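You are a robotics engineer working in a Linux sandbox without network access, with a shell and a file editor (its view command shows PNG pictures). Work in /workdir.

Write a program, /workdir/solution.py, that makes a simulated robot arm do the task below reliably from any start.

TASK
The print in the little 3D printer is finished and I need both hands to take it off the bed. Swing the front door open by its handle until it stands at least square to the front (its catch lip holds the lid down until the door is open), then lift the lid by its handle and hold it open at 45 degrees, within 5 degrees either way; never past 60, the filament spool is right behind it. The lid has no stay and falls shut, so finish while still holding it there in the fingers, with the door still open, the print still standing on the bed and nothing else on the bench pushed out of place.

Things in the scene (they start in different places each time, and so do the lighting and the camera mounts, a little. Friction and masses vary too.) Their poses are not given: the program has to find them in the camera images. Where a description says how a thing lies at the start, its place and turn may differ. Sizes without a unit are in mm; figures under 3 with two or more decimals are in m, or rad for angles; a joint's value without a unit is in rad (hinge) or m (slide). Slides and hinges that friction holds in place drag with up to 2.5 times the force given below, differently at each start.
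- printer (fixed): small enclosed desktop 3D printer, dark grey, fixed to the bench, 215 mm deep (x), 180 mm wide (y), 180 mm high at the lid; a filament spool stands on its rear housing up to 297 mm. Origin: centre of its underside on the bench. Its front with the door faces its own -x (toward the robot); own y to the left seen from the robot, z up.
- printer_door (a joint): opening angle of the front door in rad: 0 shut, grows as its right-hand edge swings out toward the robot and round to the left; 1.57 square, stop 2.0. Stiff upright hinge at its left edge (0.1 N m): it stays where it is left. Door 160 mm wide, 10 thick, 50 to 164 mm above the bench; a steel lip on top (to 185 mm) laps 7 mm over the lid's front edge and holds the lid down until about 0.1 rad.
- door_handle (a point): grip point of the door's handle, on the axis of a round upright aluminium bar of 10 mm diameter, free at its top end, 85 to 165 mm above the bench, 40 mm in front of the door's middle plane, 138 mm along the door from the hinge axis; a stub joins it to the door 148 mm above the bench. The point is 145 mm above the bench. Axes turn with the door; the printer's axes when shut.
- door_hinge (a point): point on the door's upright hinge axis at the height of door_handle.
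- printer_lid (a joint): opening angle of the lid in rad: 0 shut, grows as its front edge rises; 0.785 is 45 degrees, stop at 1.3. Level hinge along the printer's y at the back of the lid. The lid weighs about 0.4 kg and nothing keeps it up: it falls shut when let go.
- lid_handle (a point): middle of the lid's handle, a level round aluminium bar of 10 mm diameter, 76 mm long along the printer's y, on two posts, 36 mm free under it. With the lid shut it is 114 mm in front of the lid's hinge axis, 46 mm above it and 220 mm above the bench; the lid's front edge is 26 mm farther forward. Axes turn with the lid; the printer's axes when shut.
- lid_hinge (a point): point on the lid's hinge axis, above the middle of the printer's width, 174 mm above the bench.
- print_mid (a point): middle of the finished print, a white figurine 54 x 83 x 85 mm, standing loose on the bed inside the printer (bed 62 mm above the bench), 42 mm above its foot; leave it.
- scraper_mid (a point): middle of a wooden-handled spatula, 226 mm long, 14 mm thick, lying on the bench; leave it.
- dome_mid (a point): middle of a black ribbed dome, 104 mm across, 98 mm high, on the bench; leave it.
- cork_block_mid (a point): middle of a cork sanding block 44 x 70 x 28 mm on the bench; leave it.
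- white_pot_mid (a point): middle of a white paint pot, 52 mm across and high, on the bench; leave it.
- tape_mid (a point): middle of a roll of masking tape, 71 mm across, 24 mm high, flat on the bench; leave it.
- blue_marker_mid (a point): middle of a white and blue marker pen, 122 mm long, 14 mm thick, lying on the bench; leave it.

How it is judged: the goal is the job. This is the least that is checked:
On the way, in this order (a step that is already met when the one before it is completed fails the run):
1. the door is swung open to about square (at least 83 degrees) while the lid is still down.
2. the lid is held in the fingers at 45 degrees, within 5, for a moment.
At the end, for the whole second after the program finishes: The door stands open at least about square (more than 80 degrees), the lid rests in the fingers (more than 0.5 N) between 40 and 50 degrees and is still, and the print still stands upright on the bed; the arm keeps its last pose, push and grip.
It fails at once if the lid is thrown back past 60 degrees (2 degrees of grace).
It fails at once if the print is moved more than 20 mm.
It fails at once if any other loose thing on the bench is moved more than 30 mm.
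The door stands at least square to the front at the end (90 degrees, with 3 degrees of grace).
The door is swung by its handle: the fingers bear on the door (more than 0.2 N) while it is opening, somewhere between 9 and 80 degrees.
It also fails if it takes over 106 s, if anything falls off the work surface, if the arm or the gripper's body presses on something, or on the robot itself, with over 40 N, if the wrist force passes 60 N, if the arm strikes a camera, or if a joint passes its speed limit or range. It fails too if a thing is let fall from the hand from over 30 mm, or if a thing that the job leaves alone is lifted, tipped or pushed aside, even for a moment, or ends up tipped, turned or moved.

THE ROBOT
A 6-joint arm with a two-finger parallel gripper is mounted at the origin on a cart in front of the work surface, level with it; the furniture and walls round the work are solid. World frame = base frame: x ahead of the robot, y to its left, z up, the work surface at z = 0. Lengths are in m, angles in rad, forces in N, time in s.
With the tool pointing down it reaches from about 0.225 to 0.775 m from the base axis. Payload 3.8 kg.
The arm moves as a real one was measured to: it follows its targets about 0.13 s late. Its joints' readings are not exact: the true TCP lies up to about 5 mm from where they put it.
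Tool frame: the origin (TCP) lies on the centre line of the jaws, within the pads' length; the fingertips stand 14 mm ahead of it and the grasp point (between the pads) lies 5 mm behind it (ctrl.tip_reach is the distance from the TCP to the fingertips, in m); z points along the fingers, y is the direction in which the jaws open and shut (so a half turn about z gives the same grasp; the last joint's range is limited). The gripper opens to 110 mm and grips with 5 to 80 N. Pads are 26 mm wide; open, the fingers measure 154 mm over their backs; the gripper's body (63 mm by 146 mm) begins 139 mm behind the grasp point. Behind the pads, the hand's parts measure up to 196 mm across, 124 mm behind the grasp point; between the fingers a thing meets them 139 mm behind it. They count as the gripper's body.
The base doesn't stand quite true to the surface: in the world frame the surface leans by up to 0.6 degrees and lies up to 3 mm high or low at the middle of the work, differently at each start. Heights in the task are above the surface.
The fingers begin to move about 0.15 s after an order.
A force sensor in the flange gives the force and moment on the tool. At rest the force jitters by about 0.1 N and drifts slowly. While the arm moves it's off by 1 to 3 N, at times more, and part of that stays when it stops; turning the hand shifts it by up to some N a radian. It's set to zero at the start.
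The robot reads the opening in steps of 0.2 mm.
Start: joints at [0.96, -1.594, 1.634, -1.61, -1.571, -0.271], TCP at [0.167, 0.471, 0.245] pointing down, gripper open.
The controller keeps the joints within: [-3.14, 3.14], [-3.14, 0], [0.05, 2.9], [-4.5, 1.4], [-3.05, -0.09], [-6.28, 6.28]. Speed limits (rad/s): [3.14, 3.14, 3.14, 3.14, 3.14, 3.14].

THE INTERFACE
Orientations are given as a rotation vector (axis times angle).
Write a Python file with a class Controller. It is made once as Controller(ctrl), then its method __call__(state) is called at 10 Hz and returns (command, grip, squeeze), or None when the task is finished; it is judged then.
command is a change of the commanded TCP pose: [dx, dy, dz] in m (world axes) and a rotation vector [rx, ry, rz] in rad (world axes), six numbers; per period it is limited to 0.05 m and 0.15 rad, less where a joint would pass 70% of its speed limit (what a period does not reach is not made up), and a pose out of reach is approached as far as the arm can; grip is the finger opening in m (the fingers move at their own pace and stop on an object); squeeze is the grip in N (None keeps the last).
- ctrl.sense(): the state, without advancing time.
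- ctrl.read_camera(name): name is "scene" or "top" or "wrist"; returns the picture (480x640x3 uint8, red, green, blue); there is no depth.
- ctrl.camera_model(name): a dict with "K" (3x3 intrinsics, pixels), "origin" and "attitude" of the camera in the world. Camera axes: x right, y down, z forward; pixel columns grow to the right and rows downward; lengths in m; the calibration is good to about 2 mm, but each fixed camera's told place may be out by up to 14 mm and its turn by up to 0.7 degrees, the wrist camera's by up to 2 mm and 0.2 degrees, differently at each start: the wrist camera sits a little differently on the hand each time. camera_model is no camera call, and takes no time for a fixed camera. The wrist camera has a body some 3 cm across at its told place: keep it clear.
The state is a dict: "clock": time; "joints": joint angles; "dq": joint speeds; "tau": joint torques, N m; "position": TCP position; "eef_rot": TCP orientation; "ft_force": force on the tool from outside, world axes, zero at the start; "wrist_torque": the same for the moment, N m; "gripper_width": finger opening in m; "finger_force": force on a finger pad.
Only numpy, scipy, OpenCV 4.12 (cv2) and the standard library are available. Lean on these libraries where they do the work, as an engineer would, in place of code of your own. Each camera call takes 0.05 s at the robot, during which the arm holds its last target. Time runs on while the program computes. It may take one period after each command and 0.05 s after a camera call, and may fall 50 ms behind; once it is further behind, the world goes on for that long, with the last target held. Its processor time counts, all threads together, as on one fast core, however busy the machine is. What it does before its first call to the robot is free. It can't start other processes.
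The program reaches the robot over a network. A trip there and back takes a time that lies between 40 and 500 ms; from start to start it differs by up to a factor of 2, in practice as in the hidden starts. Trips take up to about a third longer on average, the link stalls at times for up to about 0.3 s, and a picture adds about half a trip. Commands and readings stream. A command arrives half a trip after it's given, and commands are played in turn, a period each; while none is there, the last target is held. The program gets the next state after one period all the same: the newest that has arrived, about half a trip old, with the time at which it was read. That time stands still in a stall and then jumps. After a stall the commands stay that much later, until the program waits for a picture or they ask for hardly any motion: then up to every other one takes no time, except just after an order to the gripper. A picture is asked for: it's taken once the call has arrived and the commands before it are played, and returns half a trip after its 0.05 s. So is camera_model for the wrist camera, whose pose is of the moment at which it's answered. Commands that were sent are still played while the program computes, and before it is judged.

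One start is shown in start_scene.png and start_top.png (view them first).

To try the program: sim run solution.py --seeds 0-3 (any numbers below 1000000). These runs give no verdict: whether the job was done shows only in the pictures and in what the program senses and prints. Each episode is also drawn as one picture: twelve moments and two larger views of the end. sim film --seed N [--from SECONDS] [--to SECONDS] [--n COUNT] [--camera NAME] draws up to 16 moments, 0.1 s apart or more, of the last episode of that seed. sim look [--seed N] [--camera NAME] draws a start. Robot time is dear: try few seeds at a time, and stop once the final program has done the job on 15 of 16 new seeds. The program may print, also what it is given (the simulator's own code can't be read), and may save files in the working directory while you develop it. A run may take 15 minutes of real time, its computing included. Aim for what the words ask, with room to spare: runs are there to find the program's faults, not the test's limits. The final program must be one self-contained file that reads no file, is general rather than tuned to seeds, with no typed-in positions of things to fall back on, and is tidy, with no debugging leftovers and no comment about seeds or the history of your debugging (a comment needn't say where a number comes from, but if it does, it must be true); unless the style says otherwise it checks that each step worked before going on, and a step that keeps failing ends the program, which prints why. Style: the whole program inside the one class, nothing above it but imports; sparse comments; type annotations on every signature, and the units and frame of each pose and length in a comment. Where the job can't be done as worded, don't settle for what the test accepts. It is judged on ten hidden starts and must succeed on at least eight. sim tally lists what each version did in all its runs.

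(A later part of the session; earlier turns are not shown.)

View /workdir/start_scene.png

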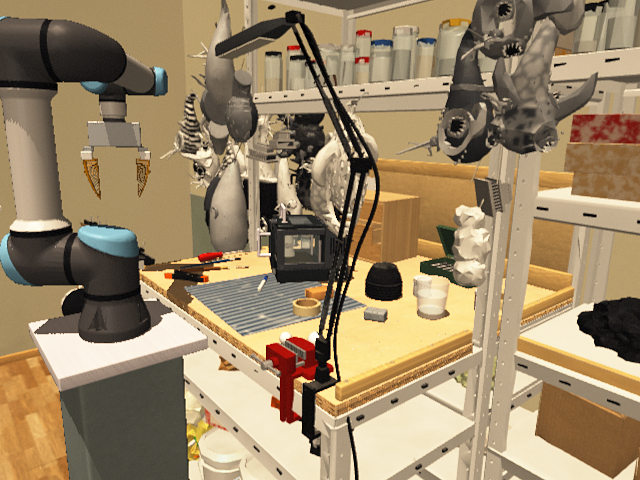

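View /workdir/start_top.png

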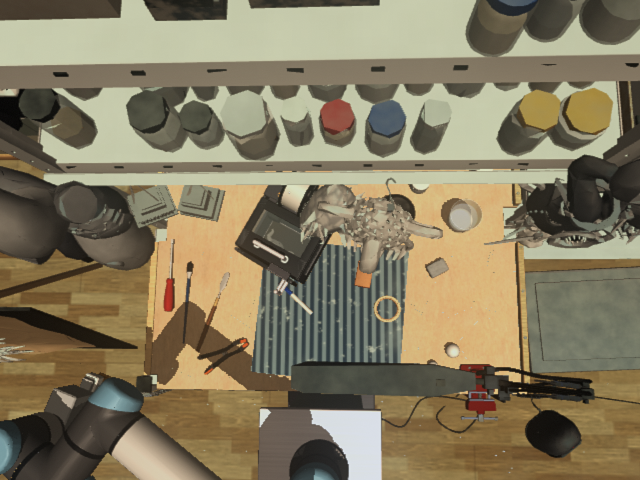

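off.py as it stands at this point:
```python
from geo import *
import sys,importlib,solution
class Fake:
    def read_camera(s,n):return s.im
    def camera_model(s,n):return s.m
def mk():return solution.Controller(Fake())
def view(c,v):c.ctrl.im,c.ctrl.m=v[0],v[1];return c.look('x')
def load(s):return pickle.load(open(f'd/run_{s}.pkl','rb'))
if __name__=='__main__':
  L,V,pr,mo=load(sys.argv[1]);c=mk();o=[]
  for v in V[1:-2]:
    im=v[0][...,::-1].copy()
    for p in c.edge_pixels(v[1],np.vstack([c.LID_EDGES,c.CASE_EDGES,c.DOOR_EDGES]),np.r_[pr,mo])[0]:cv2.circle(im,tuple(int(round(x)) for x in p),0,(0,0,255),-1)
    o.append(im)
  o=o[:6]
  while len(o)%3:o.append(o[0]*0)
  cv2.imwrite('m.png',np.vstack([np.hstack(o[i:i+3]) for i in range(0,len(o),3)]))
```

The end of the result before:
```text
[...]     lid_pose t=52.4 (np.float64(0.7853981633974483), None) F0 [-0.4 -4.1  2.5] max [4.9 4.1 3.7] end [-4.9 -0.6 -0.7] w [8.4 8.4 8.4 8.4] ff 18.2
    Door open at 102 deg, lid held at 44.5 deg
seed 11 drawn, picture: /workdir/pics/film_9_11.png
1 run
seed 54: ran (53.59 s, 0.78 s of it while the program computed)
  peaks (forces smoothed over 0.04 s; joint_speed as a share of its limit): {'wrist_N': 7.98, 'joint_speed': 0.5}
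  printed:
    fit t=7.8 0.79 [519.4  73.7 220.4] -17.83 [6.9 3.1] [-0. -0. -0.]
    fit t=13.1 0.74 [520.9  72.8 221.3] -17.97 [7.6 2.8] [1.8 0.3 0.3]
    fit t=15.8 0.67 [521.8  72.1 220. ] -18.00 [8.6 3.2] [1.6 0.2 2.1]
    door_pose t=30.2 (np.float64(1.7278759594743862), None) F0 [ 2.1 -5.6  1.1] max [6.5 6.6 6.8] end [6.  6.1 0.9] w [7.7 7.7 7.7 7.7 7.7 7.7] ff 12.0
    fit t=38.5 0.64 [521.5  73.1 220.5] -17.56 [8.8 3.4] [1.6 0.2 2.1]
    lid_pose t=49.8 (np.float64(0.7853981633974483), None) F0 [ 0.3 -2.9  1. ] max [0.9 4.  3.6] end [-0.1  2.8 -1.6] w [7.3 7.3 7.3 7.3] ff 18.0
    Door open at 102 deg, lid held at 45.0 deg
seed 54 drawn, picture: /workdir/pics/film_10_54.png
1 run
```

```bash
cd /workdir; cat > chk.py <<'E'
from off import *
def turn(E,h,ax,a):
    return np.c_[1000*(h+R.from_rotvec(np.radians(a)*np.array(ax)).apply(E[:,:6].reshape(-1,3)/1000-h)).reshape(-1,6),E[:,6]]
rows=[]
for s in sys.argv[1:]:
    L,V,pr,mo=load(s);c=mk();g=np.r_[pr,0,0,0];W=lambda P:pr[:3]+R.from_euler('xyz',pr[3:]).apply(P)
    def sc(v,E,sh):p,n=c.edge_pixels(v,E,g);return np.clip(c.fall(v,p+sh[...,None,:],n),-80,80).mean(-1)
    S=np.mgrid[-14:14:.25,-14:14:.25].reshape(2,-1).T;row=[]
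    for first,last,h,ax,angs,pts in[(V[0],V[-1],c.DOOR_HINGE,[0,0,-1],(90,100,110),[[-.036,.082,-.056],[-.036,-.078,-.056]]),(pickle.load(open(f'd/scene_{s}.pkl','rb')),V[-2],c.LID_HINGE,[0,1,0],(40,45,50),[[.11,-.0875,-.04],[-.028,-.0875,-.04]])]:
        sh=S[sc(view(c,first),np.vstack([c.LID_EDGES[5:],c.LID_EDGES[:2],c.DOOR_EDGES[2:]] if ax[2] else [c.LID_EDGES[5:],c.DOOR_EDGES[2:]]),S).argmax()]
        o=(proj(last[1],W([-.09,.05,-.05] if ax[2] else [.03,-.05,-.02]))+sh-55).astype(int);im=cv2.resize(np.uint8(255*(last[0][o[1]:o[1]+110,o[0]:o[0]+110,::-1]/255)**.7),None,fx=4,fy=4,interpolation=cv2.INTER_CUBIC)
        for a,col in zip(angs,[(0,0,255),(0,255,0),(255,80,0)]):
            P=h+R.from_rotvec(np.radians(a)*np.array(ax)).apply(np.linspace(*np.array(pts),12)-h)
            for u in (proj(last[1],W(P))+sh-o)*4+1.5:cv2.circle(im,tuple(int(round(x)) for x in u),1,col,-1)
        row.append(im)
    rows.append(np.vstack(row))
cv2.imwrite('m.png',np.hstack(rows))
E
python3 chk.py 17 40 11 54
```

View /workdir/m.png

```bash
cd /workdir; cat solution.py
```

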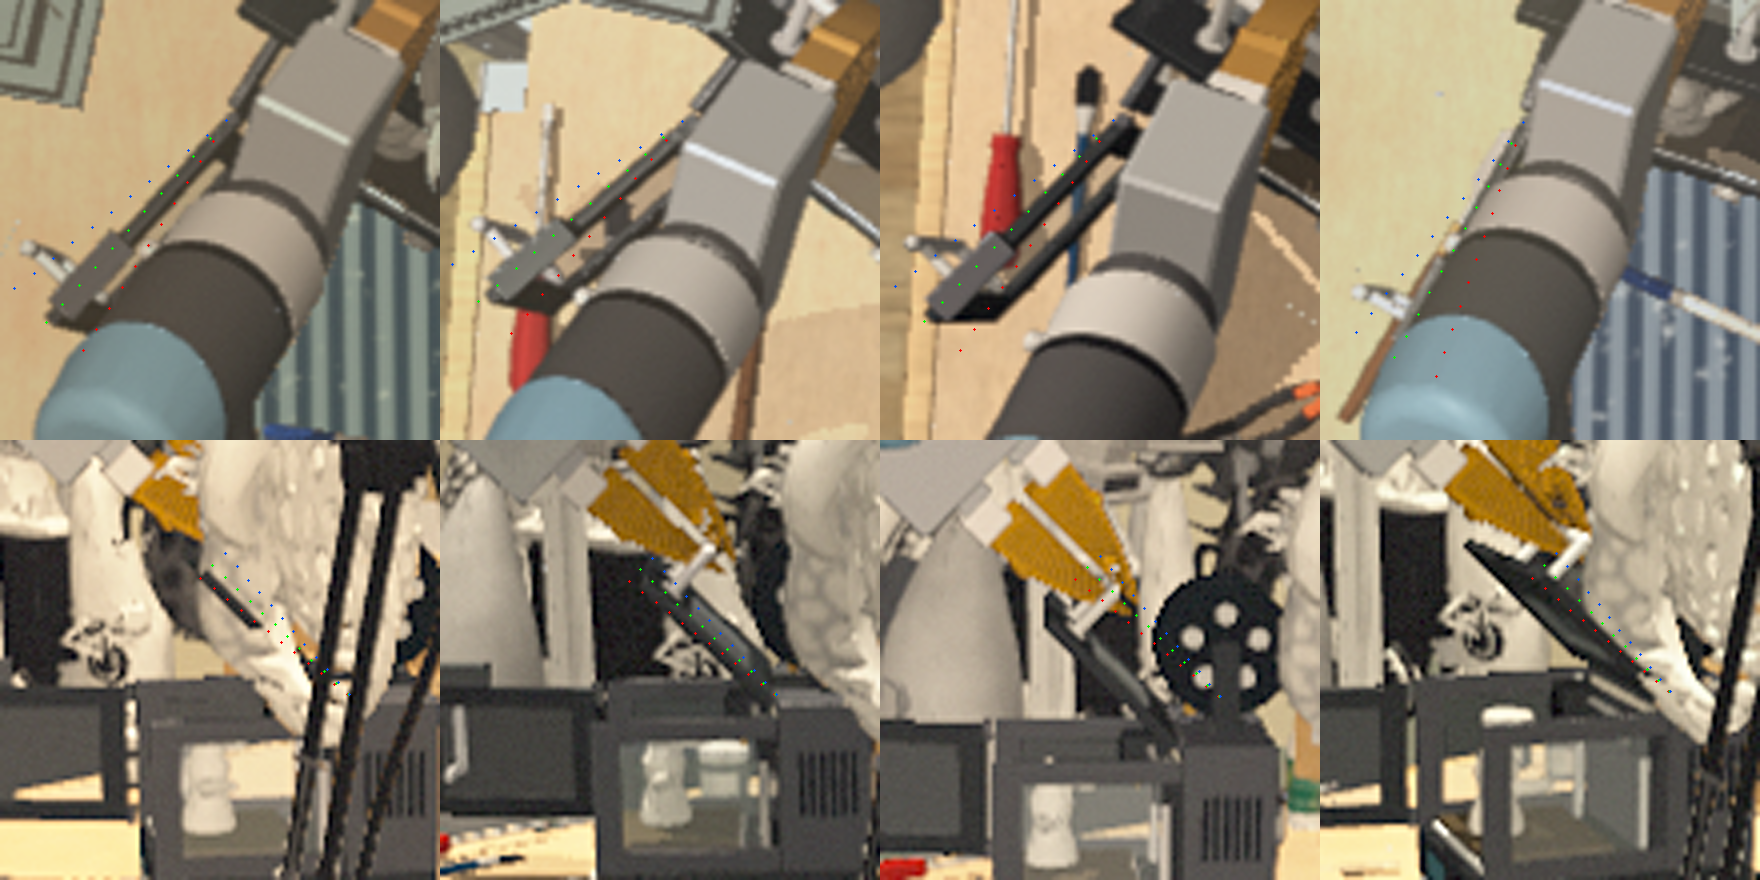

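```text
from collections.abc import Callable, Generator

import cv2
import numpy as np
from scipy.ndimage import map_coordinates
from scipy.optimize import least_squares
from scipy.spatial.transform import Rotation


class Controller:
    """Swings the printer's door open, then lifts its lid and holds it at 45 degrees.

    Units are m, rad, N and s. The world frame is the robot's base frame. The printer frame has
    the printer's axes (x back, y left, z up), with its origin at the middle of the shut lid's handle.
    """

    LID_HANDLE_HEIGHT = 0.220  # m above the bench
    # Points: m, printer frame, door and lid shut.
    LID_HINGE = np.array([0.114, 0.0, -0.046])
    DOOR_HINGE = np.array([-0.036, 0.082, -0.070])
    DOOR_GRIP = DOOR_HINGE + [-0.040, -0.138, 0.0]
    # Edges as (start, end, radius of the rod or 0): mm, printer frame, door and lid shut.
    # Seen from a camera in front, an edge is brighter on its left than on its right.
    LID_EDGES = np.array([
        [90, 87.5, -40, -20, 87.5, -40, 0], [-20, -87.5, -40, 90, -87.5, -40, 0],  # sides
        [24, 67.5, -40, 74, 67.5, -40, 0], [74, -67.5, -40, 24, -67.5, -40, 0],  # window
        [17, -62, -40, 17, 62, -40, 0],
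        [0, -32, 0, 0, 32, 0, 5], [0, 32, 0, 0, -32, 0, 5],  # bar
        [0, 38, -8, 0, 38, -30, 5], [0, 38, -30, 0, 38, -8, 5],  # posts
        [0, -38, -8, 0, -38, -30, 5], [0, -38, -30, 0, -38, -8, 5]])
    CASE_EDGES = np.array([
        [-31.5, 87.5, -60, -31.5, 87.5, -210, 0], [-31.5, -87.5, -210, -31.5, -87.5, -60, 0],  # corners
        [-22, 82, -220, -22, -82, -220, 0]])  # foot
    DOOR_EDGES = np.array([
        [-41.5, 52, -72.5, -41.5, -42, -72.5, 0], [-41.5, 57, -135, -41.5, 57, -78, 0],  # window
        [-76, -56, -62, -76, -56, -100, 5], [-76, -56, -100, -76, -56, -62, 5],  # bar
        [-62, -56, -72, -45, -56, -72, 4], [-45, -56, -72, -62, -56, -72, 4]])  # stub
    DOOR_RAILS = np.array([  # a negative radius makes a dark rod
        [-36, 55, -64, -36, -70, -64, -8], [-36, -70, -64, -36, 55, -64, -8],
        [-36, 55, -162, -36, -70, -162, -8], [-36, -70, -162, -36, 55, -162, -8]])

    DOOR_OPEN, DOOR_ENOUGH = np.radians([99, 92])
    DOOR_LEAN = np.radians(14)
    LID_OPEN, LID_TOLERANCE = np.radians([45, 4])
    LID_PITCH = np.radians([22, 45])  # fingers below level, with the lid shut and open
    WIDE, NARROW = 0.110, 0.036  # jaw openings, m
    BAR_WIDTH = (0.004, 0.015)  # jaw openings with a handle held, m
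    DOOR_SQUEEZE, LID_SQUEEZE = 12.0, 18.0  # N
    TOUCH_FORCE, JAM_FORCE = 14.0, 35.0  # N
    MIN_SUPPORT = 0.4  # share of the edges that a fit must explain
    PERIOD = 0.1  # s
    TRIES = 3

    def __init__(self, ctrl: object) -> None:
        self.ctrl = ctrl
        self.state: dict = {}
        self.position, self.attitude = np.zeros(3), Rotation.identity()  # commanded TCP: m, world
        self.grip, self.squeeze = self.WIDE, self.DOOR_SQUEEZE  # m, N
        self.printer = np.zeros(6)  # printer frame in the world: x, y, z (m), roll, pitch, yaw (rad)
        self.mount = np.zeros(3)  # wrist camera's offset from its told place: m, camera axes
        self.tare = np.zeros(3)  # force reading before a grasp: N, world
        self.door_angle = self.lid_angle = 0.0  # as last seen, rad
        self.steps = self.run()

    def __call__(self, state: dict) -> tuple | None:
        self.state = state
        try:
            return next(self.steps, None)
        except RuntimeError as failure:
            print(f"Stopped: {failure}")
            return None

    # The job

    def run(self) -> Generator:
        self.adopt_pose()
        yield from self.attempt(self.locate_printer)
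        yield from self.attempt(self.open_door)
        yield from self.attempt(self.lift_lid)
        print(f"Door open at {np.degrees(self.door_angle):.0f} deg, lid held at {np.degrees(self.lid_angle):.1f} deg")

    def attempt(self, step: Callable[[], Generator]) -> Generator:
        """Repeats a step, which returns None if it worked and otherwise what went wrong."""
        for _ in range(self.TRIES):
            problem = yield from step()
            if problem is None:
                return
            print(f"{step.__name__}: {problem}")
        raise RuntimeError(f"{step.__name__} failed {self.TRIES} times")

    def locate_printer(self) -> Generator:
        if not self.find_from_above():
            return "the top camera does not show the lid's handle"
        edges = np.vstack([self.LID_EDGES, self.CASE_EDGES, self.DOOR_EDGES])
        # TCP poses (m, printer frame); the roll between them reveals the camera's mounting error.
        lookouts = [self.overview_pose(),
                    ([-0.115, -0.025, 0.005], self.door_attitude(0.0, -0.45)),
                    ([-0.075, -0.025, 0.000], self.door_attitude(0.0, -0.05))]
        views = []
        for point, attitude in lookouts:
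            yield from self.travel(point, attitude)
            views.append(self.look("wrist"))
            if len(views) == 1:
                self.search_nearby(views[0], edges)
            support = self.fit_printer(views, edges, fit_mount=len(views) > 1)
            if support < self.MIN_SUPPORT:
                return f"only {support:.0%} of the printer's edges found in the wrist camera"
        return None

    def open_door(self) -> Generator:
        point, attitude = self.door_pose(self.door_angle)  # m, printer frame
        clearance = np.array([0.0, 0.0, 0.070])  # m, printer frame
        self.grip, self.squeeze = self.NARROW, self.DOOR_SQUEEZE
        yield from self.travel(point + clearance, attitude)
        problem = yield from self.grasp(point, attitude)
        if problem is None:
            _, problem = yield from self.swing(self.door_pose, self.door_angle, self.DOOR_OPEN, 7.0)
        yield from self.set_jaws(self.NARROW)
        point, attitude = self.hand_pose()
        yield from self.travel(point + clearance, attitude)
        self.grip = self.WIDE
        yield from self.travel(*self.overview_pose())
        edges = np.vstack([self.DOOR_EDGES, self.DOOR_RAILS])
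        self.door_angle = self.measure_angle(self.look("wrist"), edges, self.DOOR_HINGE, np.array([0, 0, -1]), 2.0)
        if self.door_angle < self.DOOR_ENOUGH:
            return problem or f"the door stands at only {np.degrees(self.door_angle):.0f} deg"
        return None

    def lift_lid(self) -> Generator:
        point, attitude = self.lid_pose(0.0)  # m, printer frame
        lookout, ready = point - np.outer([0.075, 0.040], attitude.apply([0, 0, 1]))  # m, printer frame
        self.grip, self.squeeze = self.WIDE, self.LID_SQUEEZE
        yield from self.travel(lookout, attitude)
        if self.fit_printer([self.look("wrist")], self.LID_EDGES, fit_mount=False, slack=0.001) < self.MIN_SUPPORT:
            return "the wrist camera does not show the shut lid"
        self.grip = self.NARROW
        yield from self.travel(ready, attitude)
        problem = yield from self.grasp(point, attitude)
        if problem is None:
            angle, problem = yield from self.swing(self.lid_pose, 0.0, self.LID_OPEN, 5.0)
            problem = problem or self.check_lid()
            if problem is None:
                return None
            yield from self.swing(self.lid_pose, angle, 0.0, 3.0, guarded=False)
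        yield from self.set_jaws(self.NARROW)
        yield from self.travel(ready, attitude)
        return problem

    def check_lid(self) -> str | None:
        view = self.look("wrist")
        self.lid_angle = self.measure_angle(view, self.LID_EDGES, self.LID_HINGE, np.array([0, 1, 0]), 1.3)
        if abs(self.lid_angle - self.LID_OPEN) > self.LID_TOLERANCE:
            return f"the lid stands at {np.degrees(self.lid_angle):.0f} deg"
        return None

    # Hand poses: TCP position (m) and attitude in the printer frame, for angles in rad

    def overview_pose(self) -> tuple[np.ndarray, Rotation]:
        return np.array([-0.125, -0.060, 0.020]), self.lid_attitude(0.75)

    def door_attitude(self, angle: float, lean: float) -> Rotation:
        """Fingers down, jaws along the door, camera outside it; the wrist leans toward the door."""
        return Rotation.from_euler("xyz", [np.pi, lean, -angle])

    def door_pose(self, angle: float) -> tuple[np.ndarray, Rotation]:
        # The growing lean keeps the wrist away from the things hanging beside the bench.
        attitude = self.door_attitude(angle, self.DOOR_LEAN * angle / self.DOOR_OPEN)
        bar = self.DOOR_HINGE + Rotation.from_euler("z", -angle).apply(self.DOOR_GRIP - self.DOOR_HINGE)
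        return bar + attitude.apply([0.0, 0.0, 0.005]), attitude

    def lid_attitude(self, pitch: float) -> Rotation:
        """Fingers from the front, over and under the bar; skewed where the wrist would fold too far."""
        bearing = np.arctan2(self.printer[1], self.printer[0]) - self.printer[5]
        skew = np.clip(0.6 * (bearing - 0.5), 0.0, 0.3)
        return Rotation.from_euler("zyz", [-np.pi / 2, np.pi / 2 + pitch, skew])

    def lid_pose(self, angle: float) -> tuple[np.ndarray, Rotation]:
        # The hand turns less than the lid, so that the arm stays under the lamp and the shelf.
        turn = (self.LID_PITCH[1] - self.LID_PITCH[0]) * angle / self.LID_OPEN
        attitude = Rotation.from_euler("y", turn) * self.lid_attitude(self.LID_PITCH[0])
        bar = self.LID_HINGE - Rotation.from_euler("y", angle).apply(self.LID_HINGE)
        return bar + attitude.apply([0.0, 0.0, 0.005]), attitude

    def hand_pose(self) -> tuple[np.ndarray, Rotation]:
        inverse = Rotation.from_euler("xyz", self.printer[3:]).inv()
        return inverse.apply(self.position - self.printer[:3]), inverse * self.attitude

    # Motion: point (m) and attitude are the TCP's, in the printer frame

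    def adopt_pose(self) -> None:
        self.position = np.array(self.state["position"])
        self.attitude = Rotation.from_rotvec(self.state["eef_rot"])

    def command(self, point: np.ndarray, attitude: Rotation) -> tuple:
        axes = Rotation.from_euler("xyz", self.printer[3:])
        position, attitude = self.printer[:3] + axes.apply(point), axes * attitude  # m, world
        change = np.r_[position - self.position, (attitude * self.attitude.inv()).as_rotvec()]
        self.position, self.attitude = position, attitude
        return change, self.grip, self.squeeze

    def hold(self) -> tuple:
        return np.zeros(6), self.grip, self.squeeze

    def ramp(self, duration: float) -> np.ndarray:
        count = int(np.ceil(duration / self.PERIOD))
        return 0.5 - 0.5 * np.cos(np.pi * np.arange(1, count + 1) / count)

    def settle(self) -> Generator:
        """Returns whether the arm came to rest at the commanded pose."""
        for _ in range(30):
            yield self.hold()
            gap = np.linalg.norm(self.state["position"] - self.position)  # m
            twist = (Rotation.from_rotvec(self.state["eef_rot"]) * self.attitude.inv()).magnitude()  # rad
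            if gap < 0.001 and twist < 0.005 and np.abs(self.state["dq"]).max() < 0.01:
                return True
        return False

    def glide(self, point: np.ndarray, attitude: Rotation, speed: float, max_force: float) -> Generator:
        """Moves straight at a mean speed in m/s; returns False if the force rises by max_force."""
        start, start_attitude = self.hand_pose()
        shift, turn = point - start, (attitude * start_attitude.inv()).as_rotvec()
        tare = self.state["ft_force"]
        for share in self.ramp(max(np.linalg.norm(shift) / speed, np.linalg.norm(turn) / 0.45, 0.5)):
            yield self.command(start + share * shift, Rotation.from_rotvec(share * turn) * start_attitude)
            if np.linalg.norm(self.state["ft_force"] - tare) > max_force:
                return False
        return True

    def travel(self, point: np.ndarray, attitude: Rotation) -> Generator:
        for _ in range(self.TRIES):
            if not (yield from self.glide(point, attitude, 0.09, self.JAM_FORCE)):
                raise RuntimeError("the hand ran into something")
            if (yield from self.settle()):
                return
            self.adopt_pose()
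        raise RuntimeError("the arm does not reach its pose")

    def set_jaws(self, opening: float) -> Generator:
        """Orders an opening in m and waits until the fingers have reached it or stopped."""
        self.grip = opening
        ordered = moved = self.state["clock"]
        width = self.state["gripper_width"]
        while abs(self.state["gripper_width"] - opening) > 0.002:
            yield self.hold()
            now = self.state["clock"]
            if abs(self.state["gripper_width"] - width) > 0.0005:
                width, moved = self.state["gripper_width"], now
            if now - ordered > 1.5 and now - moved > 0.4 or now - ordered > 5.0:
                return

    def holding(self) -> bool:
        return self.BAR_WIDTH[0] < self.state["gripper_width"] < self.BAR_WIDTH[1]

    def grasp(self, point: np.ndarray, attitude: Rotation) -> Generator:
        yield from self.set_jaws(self.NARROW)
        if not (yield from self.glide(point, attitude, 0.03, self.TOUCH_FORCE)):
            return "the fingers met something on the way to the handle"
        yield from self.settle()
        self.tare = self.state["ft_force"]
        yield from self.set_jaws(0.0)
        return None if self.holding() else "the fingers missed the handle"

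    def swing(self, pose_at: Callable[[float], tuple], start: float, end: float, duration: float,
              guarded: bool = True) -> Generator:
        """Carries a handle round its hinge; returns the angle reached and what went wrong, if anything."""
        for angle in start + (end - start) * self.ramp(duration):
            yield self.command(*pose_at(angle))
            if guarded and np.linalg.norm(self.state["ft_force"] - self.tare) > self.JAM_FORCE:
                return angle, "the hinge resists"
            if guarded and not self.holding():
                return angle, "the handle slipped out"
        yield from self.settle()
        return end, None if self.holding() else "the handle slipped out"

    # Vision

    def look(self, camera: str) -> dict:
        """A camera's model (origin in m, world) with its picture."""
        picture = self.ctrl.read_camera(camera).astype(np.float32)
        # In the weakest colour channel aluminium is bright and the orange fingers are dark.
        whiteness = cv2.GaussianBlur(picture.min(axis=2), (0, 0), 0.7)
        return {**self.ctrl.camera_model(camera), "brightness": picture.max(axis=2), "whiteness": whiteness}

    def project(self, view: dict, points: np.ndarray, mount: np.ndarray) -> np.ndarray:
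        """Pixels of points (m, world), for a camera displaced by mount (m, camera axes)."""
        rays = ((points - view["origin"]) @ Rotation.from_rotvec(view["attitude"]).as_matrix() - mount) @ view["K"].T
        return rays[..., :2] / rays[..., 2:]

    def edge_pixels(self, view: dict, edges: np.ndarray, guess: np.ndarray) -> tuple[np.ndarray, np.ndarray]:
        """Pixels along the edges and normals to their dark side; guess is a printer pose, then a mount."""
        count = 14
        axes, edges = Rotation.from_euler("xyz", guess[3:6]), edges / 1000
        points = guess[:3] + axes.apply(np.linspace(edges[:, :3], edges[:, 3:6], count).reshape(-1, 3))  # m, world
        edges = np.tile(edges, (count, 1))
        across = np.cross(axes.apply(edges[:, 3:6] - edges[:, :3]), points - view["origin"])
        across /= np.linalg.norm(across, axis=1, keepdims=True)
        points += edges[:, 6:] * across
        pixels, beside = self.project(view, np.stack([points, points + 0.001 * across]), guess[6:])
        return pixels, (beside - pixels) / np.linalg.norm(beside - pixels, axis=1, keepdims=True)

    def fall(self, view: dict, pixels: np.ndarray, step: np.ndarray) -> np.ndarray:
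        """The drop in whiteness from pixels - step to pixels + step."""
        ends = np.stack([pixels - step, pixels + step])
        before, after = map_coordinates(view["whiteness"], [ends[..., 1], ends[..., 0]], order=1, mode="nearest")
        return before - after

    def find_from_above(self) -> bool:
        """Matches a bright bar on a dark lid in the top picture, rectified to the handle's height."""
        view = self.look("top")
        cell, half = 0.0025, 40  # m, cells
        x, y = np.mgrid[0.2:0.85:cell, -0.5:0.5:cell]  # the bench within reach: m, world
        pixels = self.project(view, np.dstack([x, y, np.full_like(x, self.LID_HANDLE_HEIGHT)]), np.zeros(3))
        plan = cv2.remap(view["brightness"], pixels.astype(np.float32), None, cv2.INTER_LINEAR) / 255
        u, v = cell * np.mgrid[-half:half + 1, -half:half + 1]
        best = 0.0
        for yaw in np.radians(np.arange(-75, 76, 3)):
            depth = u * np.cos(yaw) + v * np.sin(yaw)  # m, printer frame
            width = np.abs(v * np.cos(yaw) - u * np.sin(yaw))  # m, printer frame
            bar = np.float32(np.clip((0.005 - np.abs(depth)) / cell + 0.5, 0, 1) * (width < 0.044))
            patch = np.float32((np.abs(depth) < 0.022) & (width < 0.066))
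            lid = np.float32((depth > -0.030) & (depth < 0.060) & (width < 0.080)) - bar
            match = cv2.matchTemplate(plan, bar, cv2.TM_CCOEFF_NORMED, mask=patch)
            lid_brightness = cv2.matchTemplate(plan, lid / lid.sum(), cv2.TM_CCORR)
            _, score, _, (j, i) = cv2.minMaxLoc(np.where(np.abs(match) <= 1, match, 0) - lid_brightness)
            if score > best:
                best = score
                self.printer = np.array([x[i + half, 0], y[0, j + half], self.LID_HANDLE_HEIGHT, 0.0, 0.0, yaw])
        return best > 0.25

    def search_nearby(self, view: dict, edges: np.ndarray) -> None:
        """Shifts the printer to where its edges stand out most, within the top camera's error."""
        guess = np.r_[self.printer, self.mount]
        pixels, normals = self.edge_pixels(view, edges, guess)
        flow = [(self.edge_pixels(view, edges, guess + 0.001 * axis)[0] - pixels) / 0.001 for axis in np.eye(2, 9)]
        shifts = np.mgrid[-0.04:0.04:41j, -0.04:0.04:41j].reshape(2, -1).T  # m, world x and y
        falls = self.fall(view, pixels + np.tensordot(shifts, flow, 1), 4 * normals)
        self.printer[:2] += shifts[np.clip(falls, -30, 30).mean(axis=1).argmax()]

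    def find_edges(self, view: dict, edges: np.ndarray, guess: np.ndarray, reach: float) -> tuple:
        """The sharpest fall within reach (pixels) of each edge pixel, its normal, and whether it is clear."""
        pixels, normals = self.edge_pixels(view, edges, guess)
        offsets = np.arange(-reach, reach + 0.1, 0.25)
        falls = self.fall(view, pixels + offsets[:, None, None] * normals, 0.7 * normals)
        found = offsets[falls.argmax(axis=0)]
        return pixels + found[:, None] * normals, normals, (falls.max(axis=0) > 4) & (np.abs(found) < reach)

    def fit_printer(self, views: list[dict], edges: np.ndarray, fit_mount: bool, slack: float = 0.005) -> float:
        """Refines the printer's pose, thought good to slack (m); returns the share of edges that agree."""
        prior = guess = np.r_[self.printer, self.mount]
        spread = np.r_[slack * np.array([1, 1, 1, 1, 1, 7]), [0.0015 if fit_mount else 1e-5] * 3]  # m, rad, m

        def misfit(trial: np.ndarray, found: list[tuple]) -> np.ndarray:
            gaps = [((self.edge_pixels(view, edges, trial)[0] - pixels) * normals).sum(axis=1)[clear]
                    for view, (pixels, normals, clear) in zip(views, found)]
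            return np.concatenate([(trial - prior) / spread, np.arcsinh(2 * np.concatenate(gaps)) / 2])

        for reach in (7, 4, 2.5):
            found = [self.find_edges(view, edges, guess, reach) for view in views]
            fit = least_squares(misfit, guess, args=(found,), x_scale=spread, ftol=1e-3, max_nfev=15)
            guess = fit.x
        support = np.sum(np.abs(fit.fun[len(prior):]) < 0.9) / sum(len(clear) for _, _, clear in found)
        if support >= self.MIN_SUPPORT:
            self.printer, self.mount = guess[:6], guess[6:]
        return support

    def measure_angle(self, view: dict, edges: np.ndarray, hinge: np.ndarray, axis: np.ndarray, stop: float) -> float:
        """The angle (rad) about a hinge (m, printer frame) at which a part's edges stand out most."""
        angles = np.arange(0.0, stop, np.radians(0.5))
        scores = []
        for angle in angles:
            ends = hinge + Rotation.from_rotvec(angle * axis).apply(edges[:, :6].reshape(-1, 3) / 1000 - hinge)
            turned = np.c_[1000 * ends.reshape(-1, 6), edges[:, 6]]
            pixels, normals = self.edge_pixels(view, turned, np.r_[self.printer, self.mount])
            scores.append(np.clip(self.fall(view, pixels, 3 * normals), -60, 60).mean())
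        return angles[np.argmax(scores)]
```

```bash
cd /workdir; python3 - <<'E'
s=open('solution.py').read()
def rep(a,b):
    global s
    assert a in s,a
    s=s.replace(a,b)
rep("Seen from a camera in front, an edge is brighter on its left than on its right.","Followed from start to end in a picture, an edge has its darker side on the left.")
rep("attitude.apply([0.0, 0.0, 0.005])","attitude.apply(self.GRASP_TO_TCP)")
rep("    WIDE, NARROW =","    GRASP_TO_TCP = np.array([0.0, 0.0, 0.005])  # m, tool frame\n    WIDE, NARROW =")
rep("    DOOR_OPEN, DOOR_ENOUGH =","    # Angles: rad.\n    DOOR_OPEN, DOOR_ENOUGH =")
rep("np.radians(14)\n","np.radians(14)  # hand off the vertical, with the door open\n")
rep("""            if now - ordered > 1.5 and now - moved > 0.4 or now - ordered > 5.0:""","""            if (now - ordered > 1.5 and now - moved > 0.4) or now - ordered > 5.0:""")
rep("-half:half + 1]\n","-half:half + 1]  # m from the handle, world axes\n")
open('solution.py','w').write(s)
E
cat > t8.py <<'E'
from off import *
rng=np.random.default_rng(0)
for s in(0,17,40,11,54):
    L,V,pr,mo=load(s);c=mk();E=np.vstack([c.LID_EDGES,c.CASE_EDGES,c.DOOR_EDGES]);bad=0;err=[];sup=[]
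    for k in range(25):
        gain=rng.uniform(.5,1.3);vs=[view(c,(np.uint8(np.clip(v[0]*gain,0,255)),v[1])) for v in V[1:4]]
        c.mount=np.zeros(3);d=np.r_[rng.uniform(-.03,.03,2),rng.uniform(-.008,.008),-pr[3:5],rng.uniform(-.09,.09)];c.printer=pr+d;c.search_nearby(vs[0],E)
        u=[c.fit_printer(vs[:n],E,n>1) for n in(1,2,3)];e=np.linalg.norm((c.printer-pr)[:3])
        if min(u)<.4 or e>.004:print('  bad',d,u,e)
        else:err.append(e);sup.append(min(u))
    print(s,len(err),max(err),min(sup),'shut door reads',np.degrees(c.measure_angle(vs[0],np.vstack([c.DOOR_EDGES,c.DOOR_RAILS]),c.DOOR_HINGE,np.array([0,0,-1]),2.)))
E
python3 t8.py
(cat solution.py; cat <<'E'
B=Controller
class Controller(B):
    n=0;m=0
    def swing(s,f,a,b,d,**k):
        s.n+=1
        return (yield from super().swing(f,a,.9 if s.n==1 else b,4 if s.n==1 else d,**k))
    def check_lid(s):
        s.m+=1
        return super().check_lid() or ('injected' if s.m==1 else None)
E
) > fault.py; sim run fault.py --seeds 92
```

```text
0 25 0.0009256391796377844 0.6130952380952381 shut door reads 0.5
17 25 0.0008969361933819956 0.5869047619047619 shut door reads 1.0
  bad [ 0.0206 -0.0046  0.0077  0.0094 -0.0039  0.0853] [np.float64(0.2857142857142857), np.float64(0.26607142857142857), np.float64(0.22976190476190475)] 0.0218180451853091
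40 24 0.001873271969019533 0.475 shut door reads 0.5
11 25 0.0011970811502326085 0.6440476190476191 shut door reads 1.5000000000000002
54 25 0.0012332162090836487 0.6464285714285715 shut door reads 0.0
seed 92: ran (99.9 s, 0.86 s of it while the program computed)
  peaks (forces smoothed over 0.04 s; joint_speed as a share of its limit): {'wrist_N': 15.31, 'joint_speed': 0.44}
  printed:
    open_door: the door stands at only 51 deg
    lift_lid: injected
    Door open at 100 deg, lid held at 45.5 deg
seed 92 drawn, picture: /workdir/pics/film_11_92.png
1 run
```

```bash
cd /workdir; python3 - <<'E'
s=open('solution.py').read()
i=s.index('        """Shifts the printer');j=s.index("    def find_edges")
s=s[:i]+'''        """Moves the printer's pose to where its edges stand out most, within the top camera's error."""
        shifts = np.mgrid[-0.04:0.04:41j, -0.04:0.04:41j].reshape(2, -1).T  # m, world x and y
        start, best = self.printer, -np.inf
        for turn in (-0.06, 0.0, 0.06):  # rad
            guess = np.r_[start[:5], start[5] + turn, self.mount]
            pixels, normals = self.edge_pixels(view, edges, guess)
            flow = [(self.edge_pixels(view, edges, guess + 0.001 * axis)[0] - pixels) / 0.001 for axis in np.eye(2, 9)]
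            falls = self.fall(view, pixels + np.tensordot(shifts, flow, 1), 4 * normals)
            scores = np.clip(falls, -30, 30).mean(axis=1)
            if scores.max() > best:
                best = scores.max()
                self.printer = np.r_[guess[:2] + shifts[scores.argmax()], guess[2:6]]

'''+s[j:]
open('solution.py','w').write(s)
E
python3 t8.py && sim run solution.py --seeds 1000-1007
```

```text
0 25 0.0009280879221952395 0.6107142857142858 shut door reads 0.5
17 25 0.0008909177244939485 0.5857142857142857 shut door reads 1.0
40 25 0.0019357427051239385 0.48928571428571427 shut door reads 0.5
11 25 0.0011784269955713545 0.6452380952380953 shut door reads 1.5000000000000002
54 25 0.001223982076107802 0.6464285714285715 shut door reads 0.0
seed 1000: ran (51.38 s, 1.01 s of it while the program computed)
  peaks (forces smoothed over 0.04 s; joint_speed as a share of its limit): {'wrist_N': 11.83, 'joint_speed': 0.5}
  printed:
    Door open at 101 deg, lid held at 44.5 deg
seed 1001: ran (48.88 s, 0.99 s of it while the program computed)
  peaks (forces smoothed over 0.04 s; joint_speed as a share of its limit): {'wrist_N': 5.39, 'joint_speed': 0.5}
  printed:
    Door open at 101 deg, lid held at 44.5 deg
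seed 1002: ran (52.94 s, 0.97 s of it while the program computed)
  peaks (forces smoothed over 0.04 s; joint_speed as a share of its limit): {'wrist_N': 8.71, 'joint_speed': 0.49}
  printed:
    Door open at 101 deg, lid held at 44.5 deg
seed 1003: ran (50.76 s, 0.94 s of it while the program computed)
  peaks (forces smoothed over 0.04 s; joint_speed as a share of its limit): {'wrist_N': 14.59, 'joint_speed': 0.49}
  printed:
    Door open at 101 deg, lid held at 44.0 deg
seed 1004: ran (52.87 s, 0.82 s of it while the program computed)
  peaks (forces smoothed over 0.04 s; joint_speed as a share of its limit): {'wrist_N': 9.77, 'joint_speed': 0.51}
  printed:
    Door open at 99 deg, lid held at 44.5 deg
seed 1005: ran (52.24 s, 0.99 s of it while the program computed)
  peaks (forces smoothed over 0.04 s; joint_speed as a share of its limit): {'wrist_N': 10.25, 'joint_speed': 0.47}
  printed:
    Door open at 101 deg, lid held at 44.5 deg
seed 1006: ran (51.92 s, 0.92 s of it while the program computed)
  peaks (forces smoothed over 0.04 s; joint_speed as a share of its limit): {'wrist_N': 11.03, 'joint_speed': 0.5}
  printed:
    Door open at 101 deg, lid held at 44.5 deg
seed 1007: ran (53.03 s, 0.87 s of it while the program computed)
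  peaks (forces smoothed over 0.04 s; joint_speed as a share of its limit): {'wrist_N': 8.38, 'joint_speed': 0.43}
  printed:
    Door open at 100 deg, lid held at 44.0 deg
seed 1000 drawn, picture: /workdir/pics/film_19_1000.png
seed 1001 drawn, picture: /workdir/pics/film_19_1001.png
seed 1002 drawn, picture: /workdir/pics/film_19_1002.png
seed 1003 drawn, picture: /workdir/pics/film_19_1003.png
seed 1004 drawn, picture: /workdir/pics/film_19_1004.png
seed 1005 drawn, picture: /workdir/pics/film_19_1005.png
seed 1006 drawn, picture: /workdir/pics/film_19_1006.png
seed 1007 drawn, picture: /workdir/pics/film_19_1007.png
8 run
```

```bash
cd /workdir; sim run solution.py --seeds 1008-1015 | grep -v drawn; sim tally; python3 -c "
import cv2,glob,numpy as np
for n,a in enumerate((1000,1008)):
  I=[cv2.resize(cv2.imread(glob.glob(f'pics/film_*_{s}.png')[0])[675:],None,fx=.75,fy=.75,interpolation=cv2.INTER_AREA) for s in range(a,a+8)]
  cv2.imwrite(f'end{n}.jpg',np.vstack([np.hstack(I[k:k+2]) for k in range(0,8,2)]))"
```

View /workdir/end0.jpg

View /workdir/end1.jpg

```text
seed 1008: ran (51.54 s, 0.84 s of it while the program computed)
  peaks (forces smoothed over 0.04 s; joint_speed as a share of its limit): {'wrist_N': 12.71, 'joint_speed': 0.48}
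  printed:
    Door open at 98 deg, lid held at 45.5 deg
seed 1009: ran (49.94 s, 0.88 s of it while the program computed)
  peaks (forces smoothed over 0.04 s; joint_speed as a share of its limit): {'wrist_N': 9.94, 'joint_speed': 0.5}
  printed:
    Door open at 100 deg, lid held at 44.5 deg
seed 1010: ran (51.97 s, 0.97 s of it while the program computed)
  peaks (forces smoothed over 0.04 s; joint_speed as a share of its limit): {'wrist_N': 13.97, 'joint_speed': 0.49}
  printed:
    Door open at 102 deg, lid held at 44.5 deg
seed 1011: ran (51.4 s, 0.93 s of it while the program computed)
  peaks (forces smoothed over 0.04 s; joint_speed as a share of its limit): {'wrist_N': 7.35, 'joint_speed': 0.47}
  printed:
    Door open at 101 deg, lid held at 44.0 deg
seed 1012: ran (54.33 s, 0.96 s of it while the program computed)
  peaks (forces smoothed over 0.04 s; joint_speed as a share of its limit): {'wrist_N': 15.21, 'joint_speed': 0.48}
  printed:
    Door open at 101 deg, lid held at 44.0 deg
seed 1013: ran (56.54 s, 0.97 s of it while the program computed)
  peaks (forces smoothed over 0.04 s; joint_speed as a share of its limit): {'wrist_N': 12.85, 'joint_speed': 0.48}
  printed:
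    Door open at 101 deg, lid held at 44.5 deg
seed 1014: ran (53.31 s, 0.93 s of it while the program computed)
  peaks (forces smoothed over 0.04 s; joint_speed as a share of its limit): {'wrist_N': 14.92, 'joint_speed': 0.49}
  printed:
    Door open at 100 deg, lid held at 45.5 deg
seed 1015: ran (48.73 s, 0.86 s of it while the program computed)
  peaks (forces smoothed over 0.04 s; joint_speed as a share of its limit): {'wrist_N': 8.27, 'joint_speed': 0.43}
  printed:
    Door open at 99 deg, lid held at 45.0 deg
8 run
version 1, probe0.py: 2 runs, on seeds 0-1; peak wrist force 0 N, highest fall 0 mm, largest shift of a thing to be left alone 0 mm
version 2, probe1.py: 2 runs, on seeds 17,23; peak wrist force 2 N, highest fall 0 mm, largest shift of a thing to be left alone 0 mm
version 3, dev.py: 1 runs, on seeds 0; peak wrist force 0 N, highest fall 0 mm, largest shift of a thing to be left alone 0 mm
version 4, dev.py: 1 runs, on seeds 0; peak wrist force 10 N, highest fall 0 mm, largest shift of a thing to be left alone 0 mm
version 5, dev.py: 1 runs, on seeds 17; peak wrist force 10 N, highest fall 0 mm, largest shift of a thing to be left alone 0 mm
version 6, dev.py: 1 runs, on seeds 40; peak wrist force 7 N, highest fall 0 mm, largest shift of a thing to be left alone 0 mm
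version 7, dev.py: 1 runs, on seeds 11; peak wrist force 9 N, highest fall 0 mm, largest shift of a thing to be left alone 0 mm
version 8, dev.py: 1 runs, on seeds 54; peak wrist force 8 N, highest fall 0 mm, largest shift of a thing to be left alone 0 mm
version 9, fault.py: 1 runs, on seeds 92; peak wrist force 15 N, highest fall 0 mm, largest shift of a thing to be left alone 0 mm
version 10, solution.py as it stands: 16 runs, on seeds 1000-1015; peak wrist force 15 N, highest fall 0 mm, largest shift of a thing to be left alone 0 mm
```

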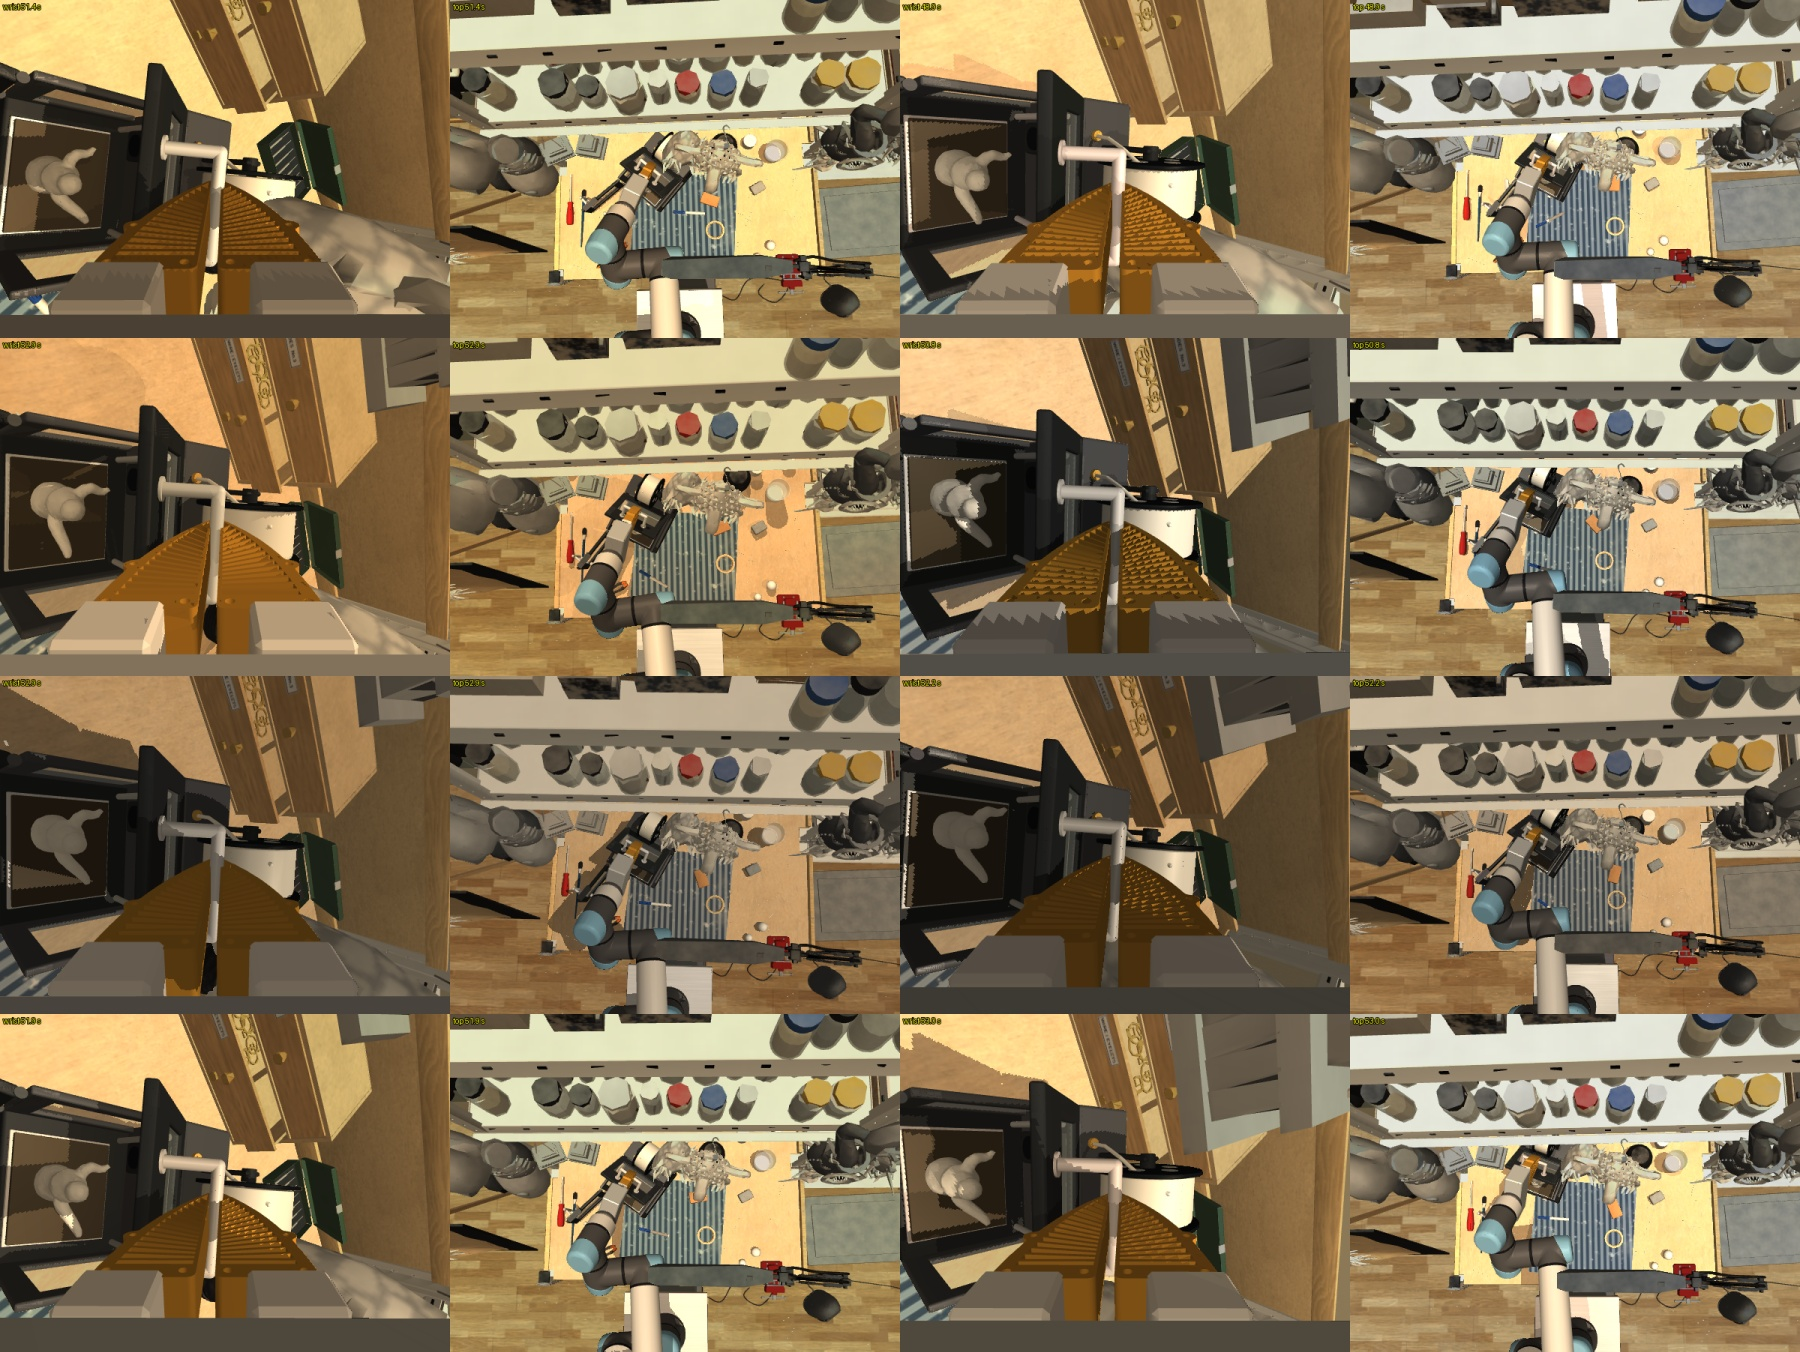

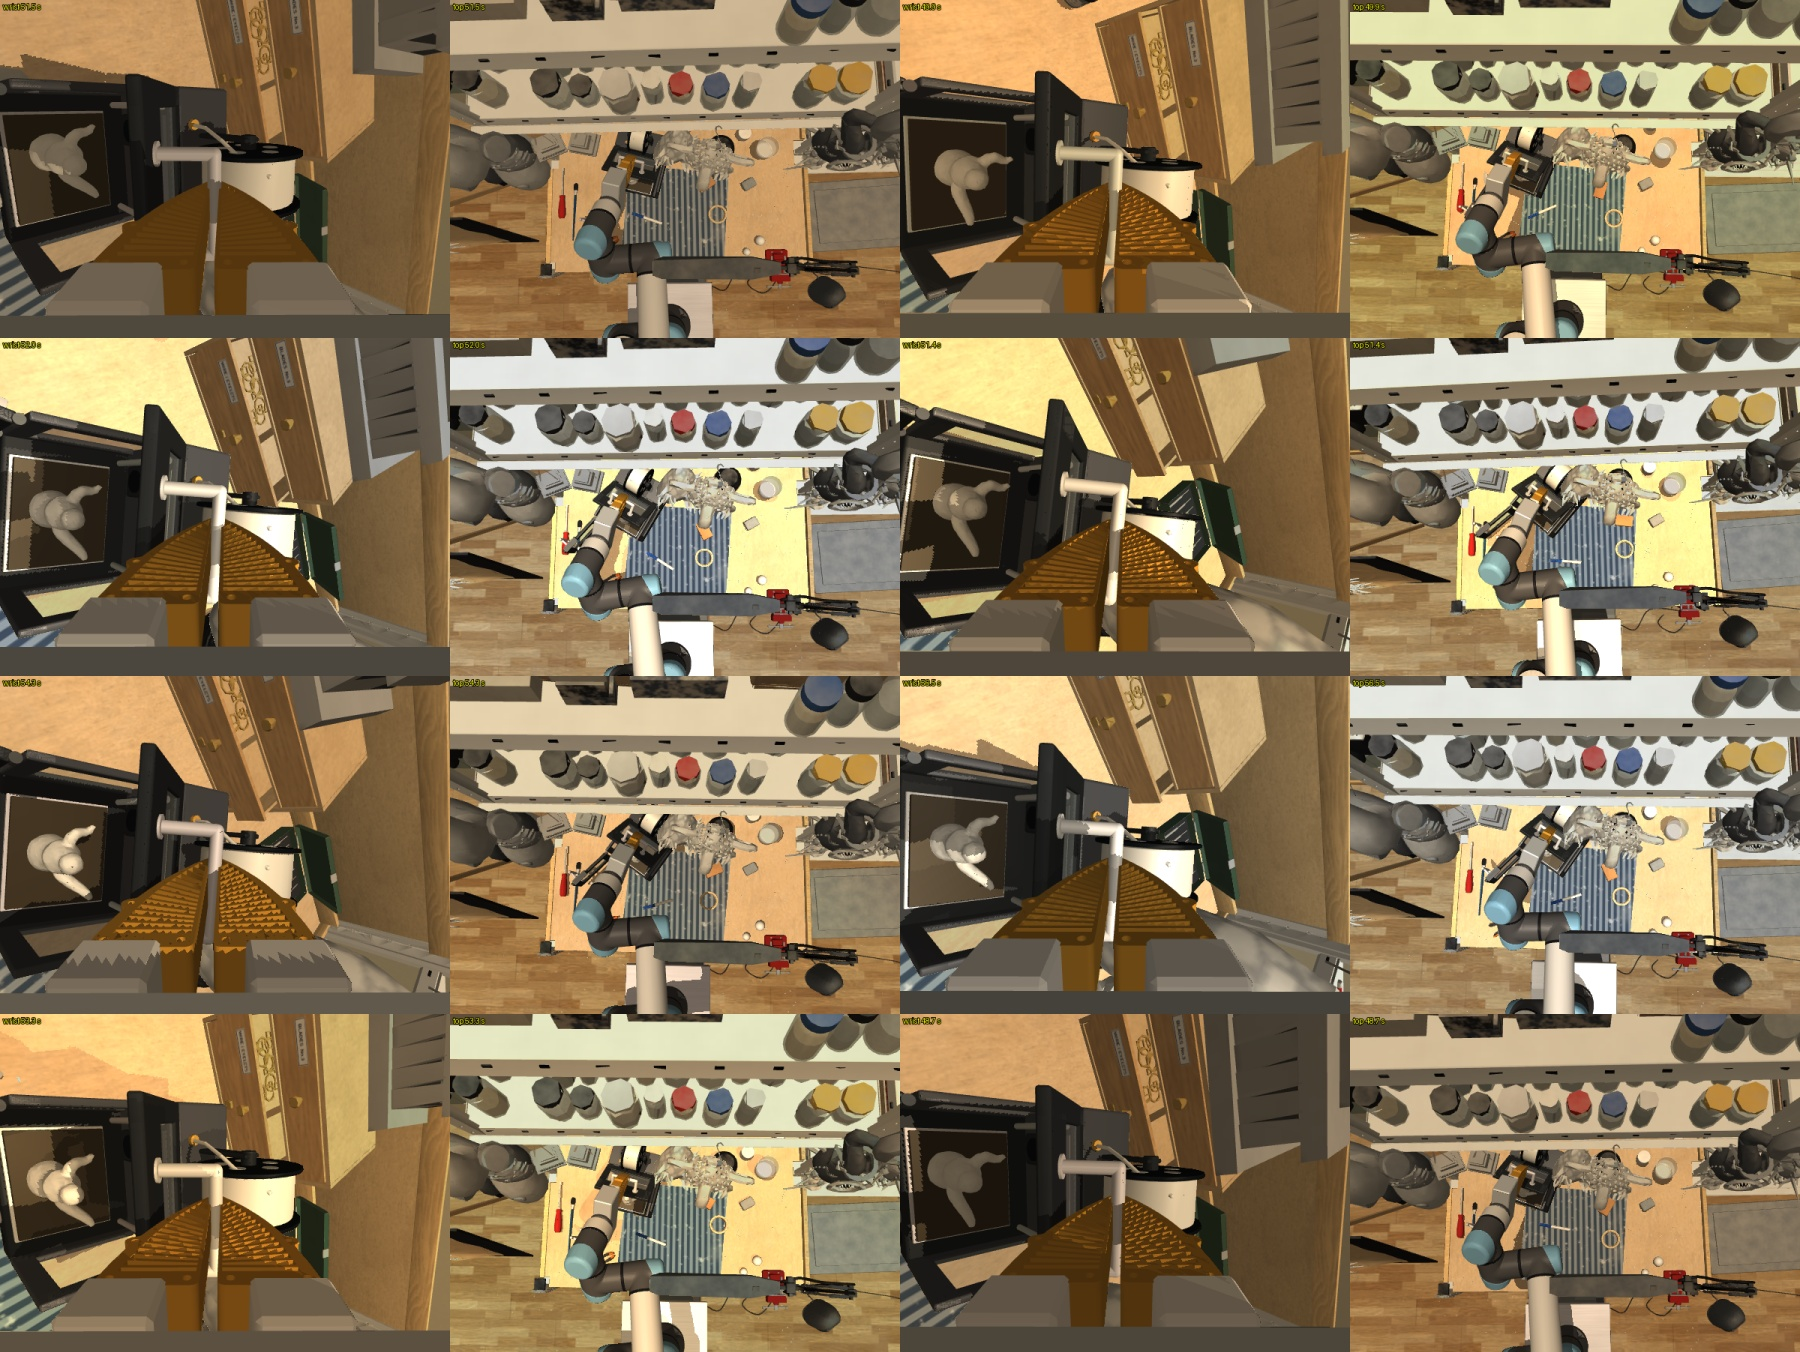

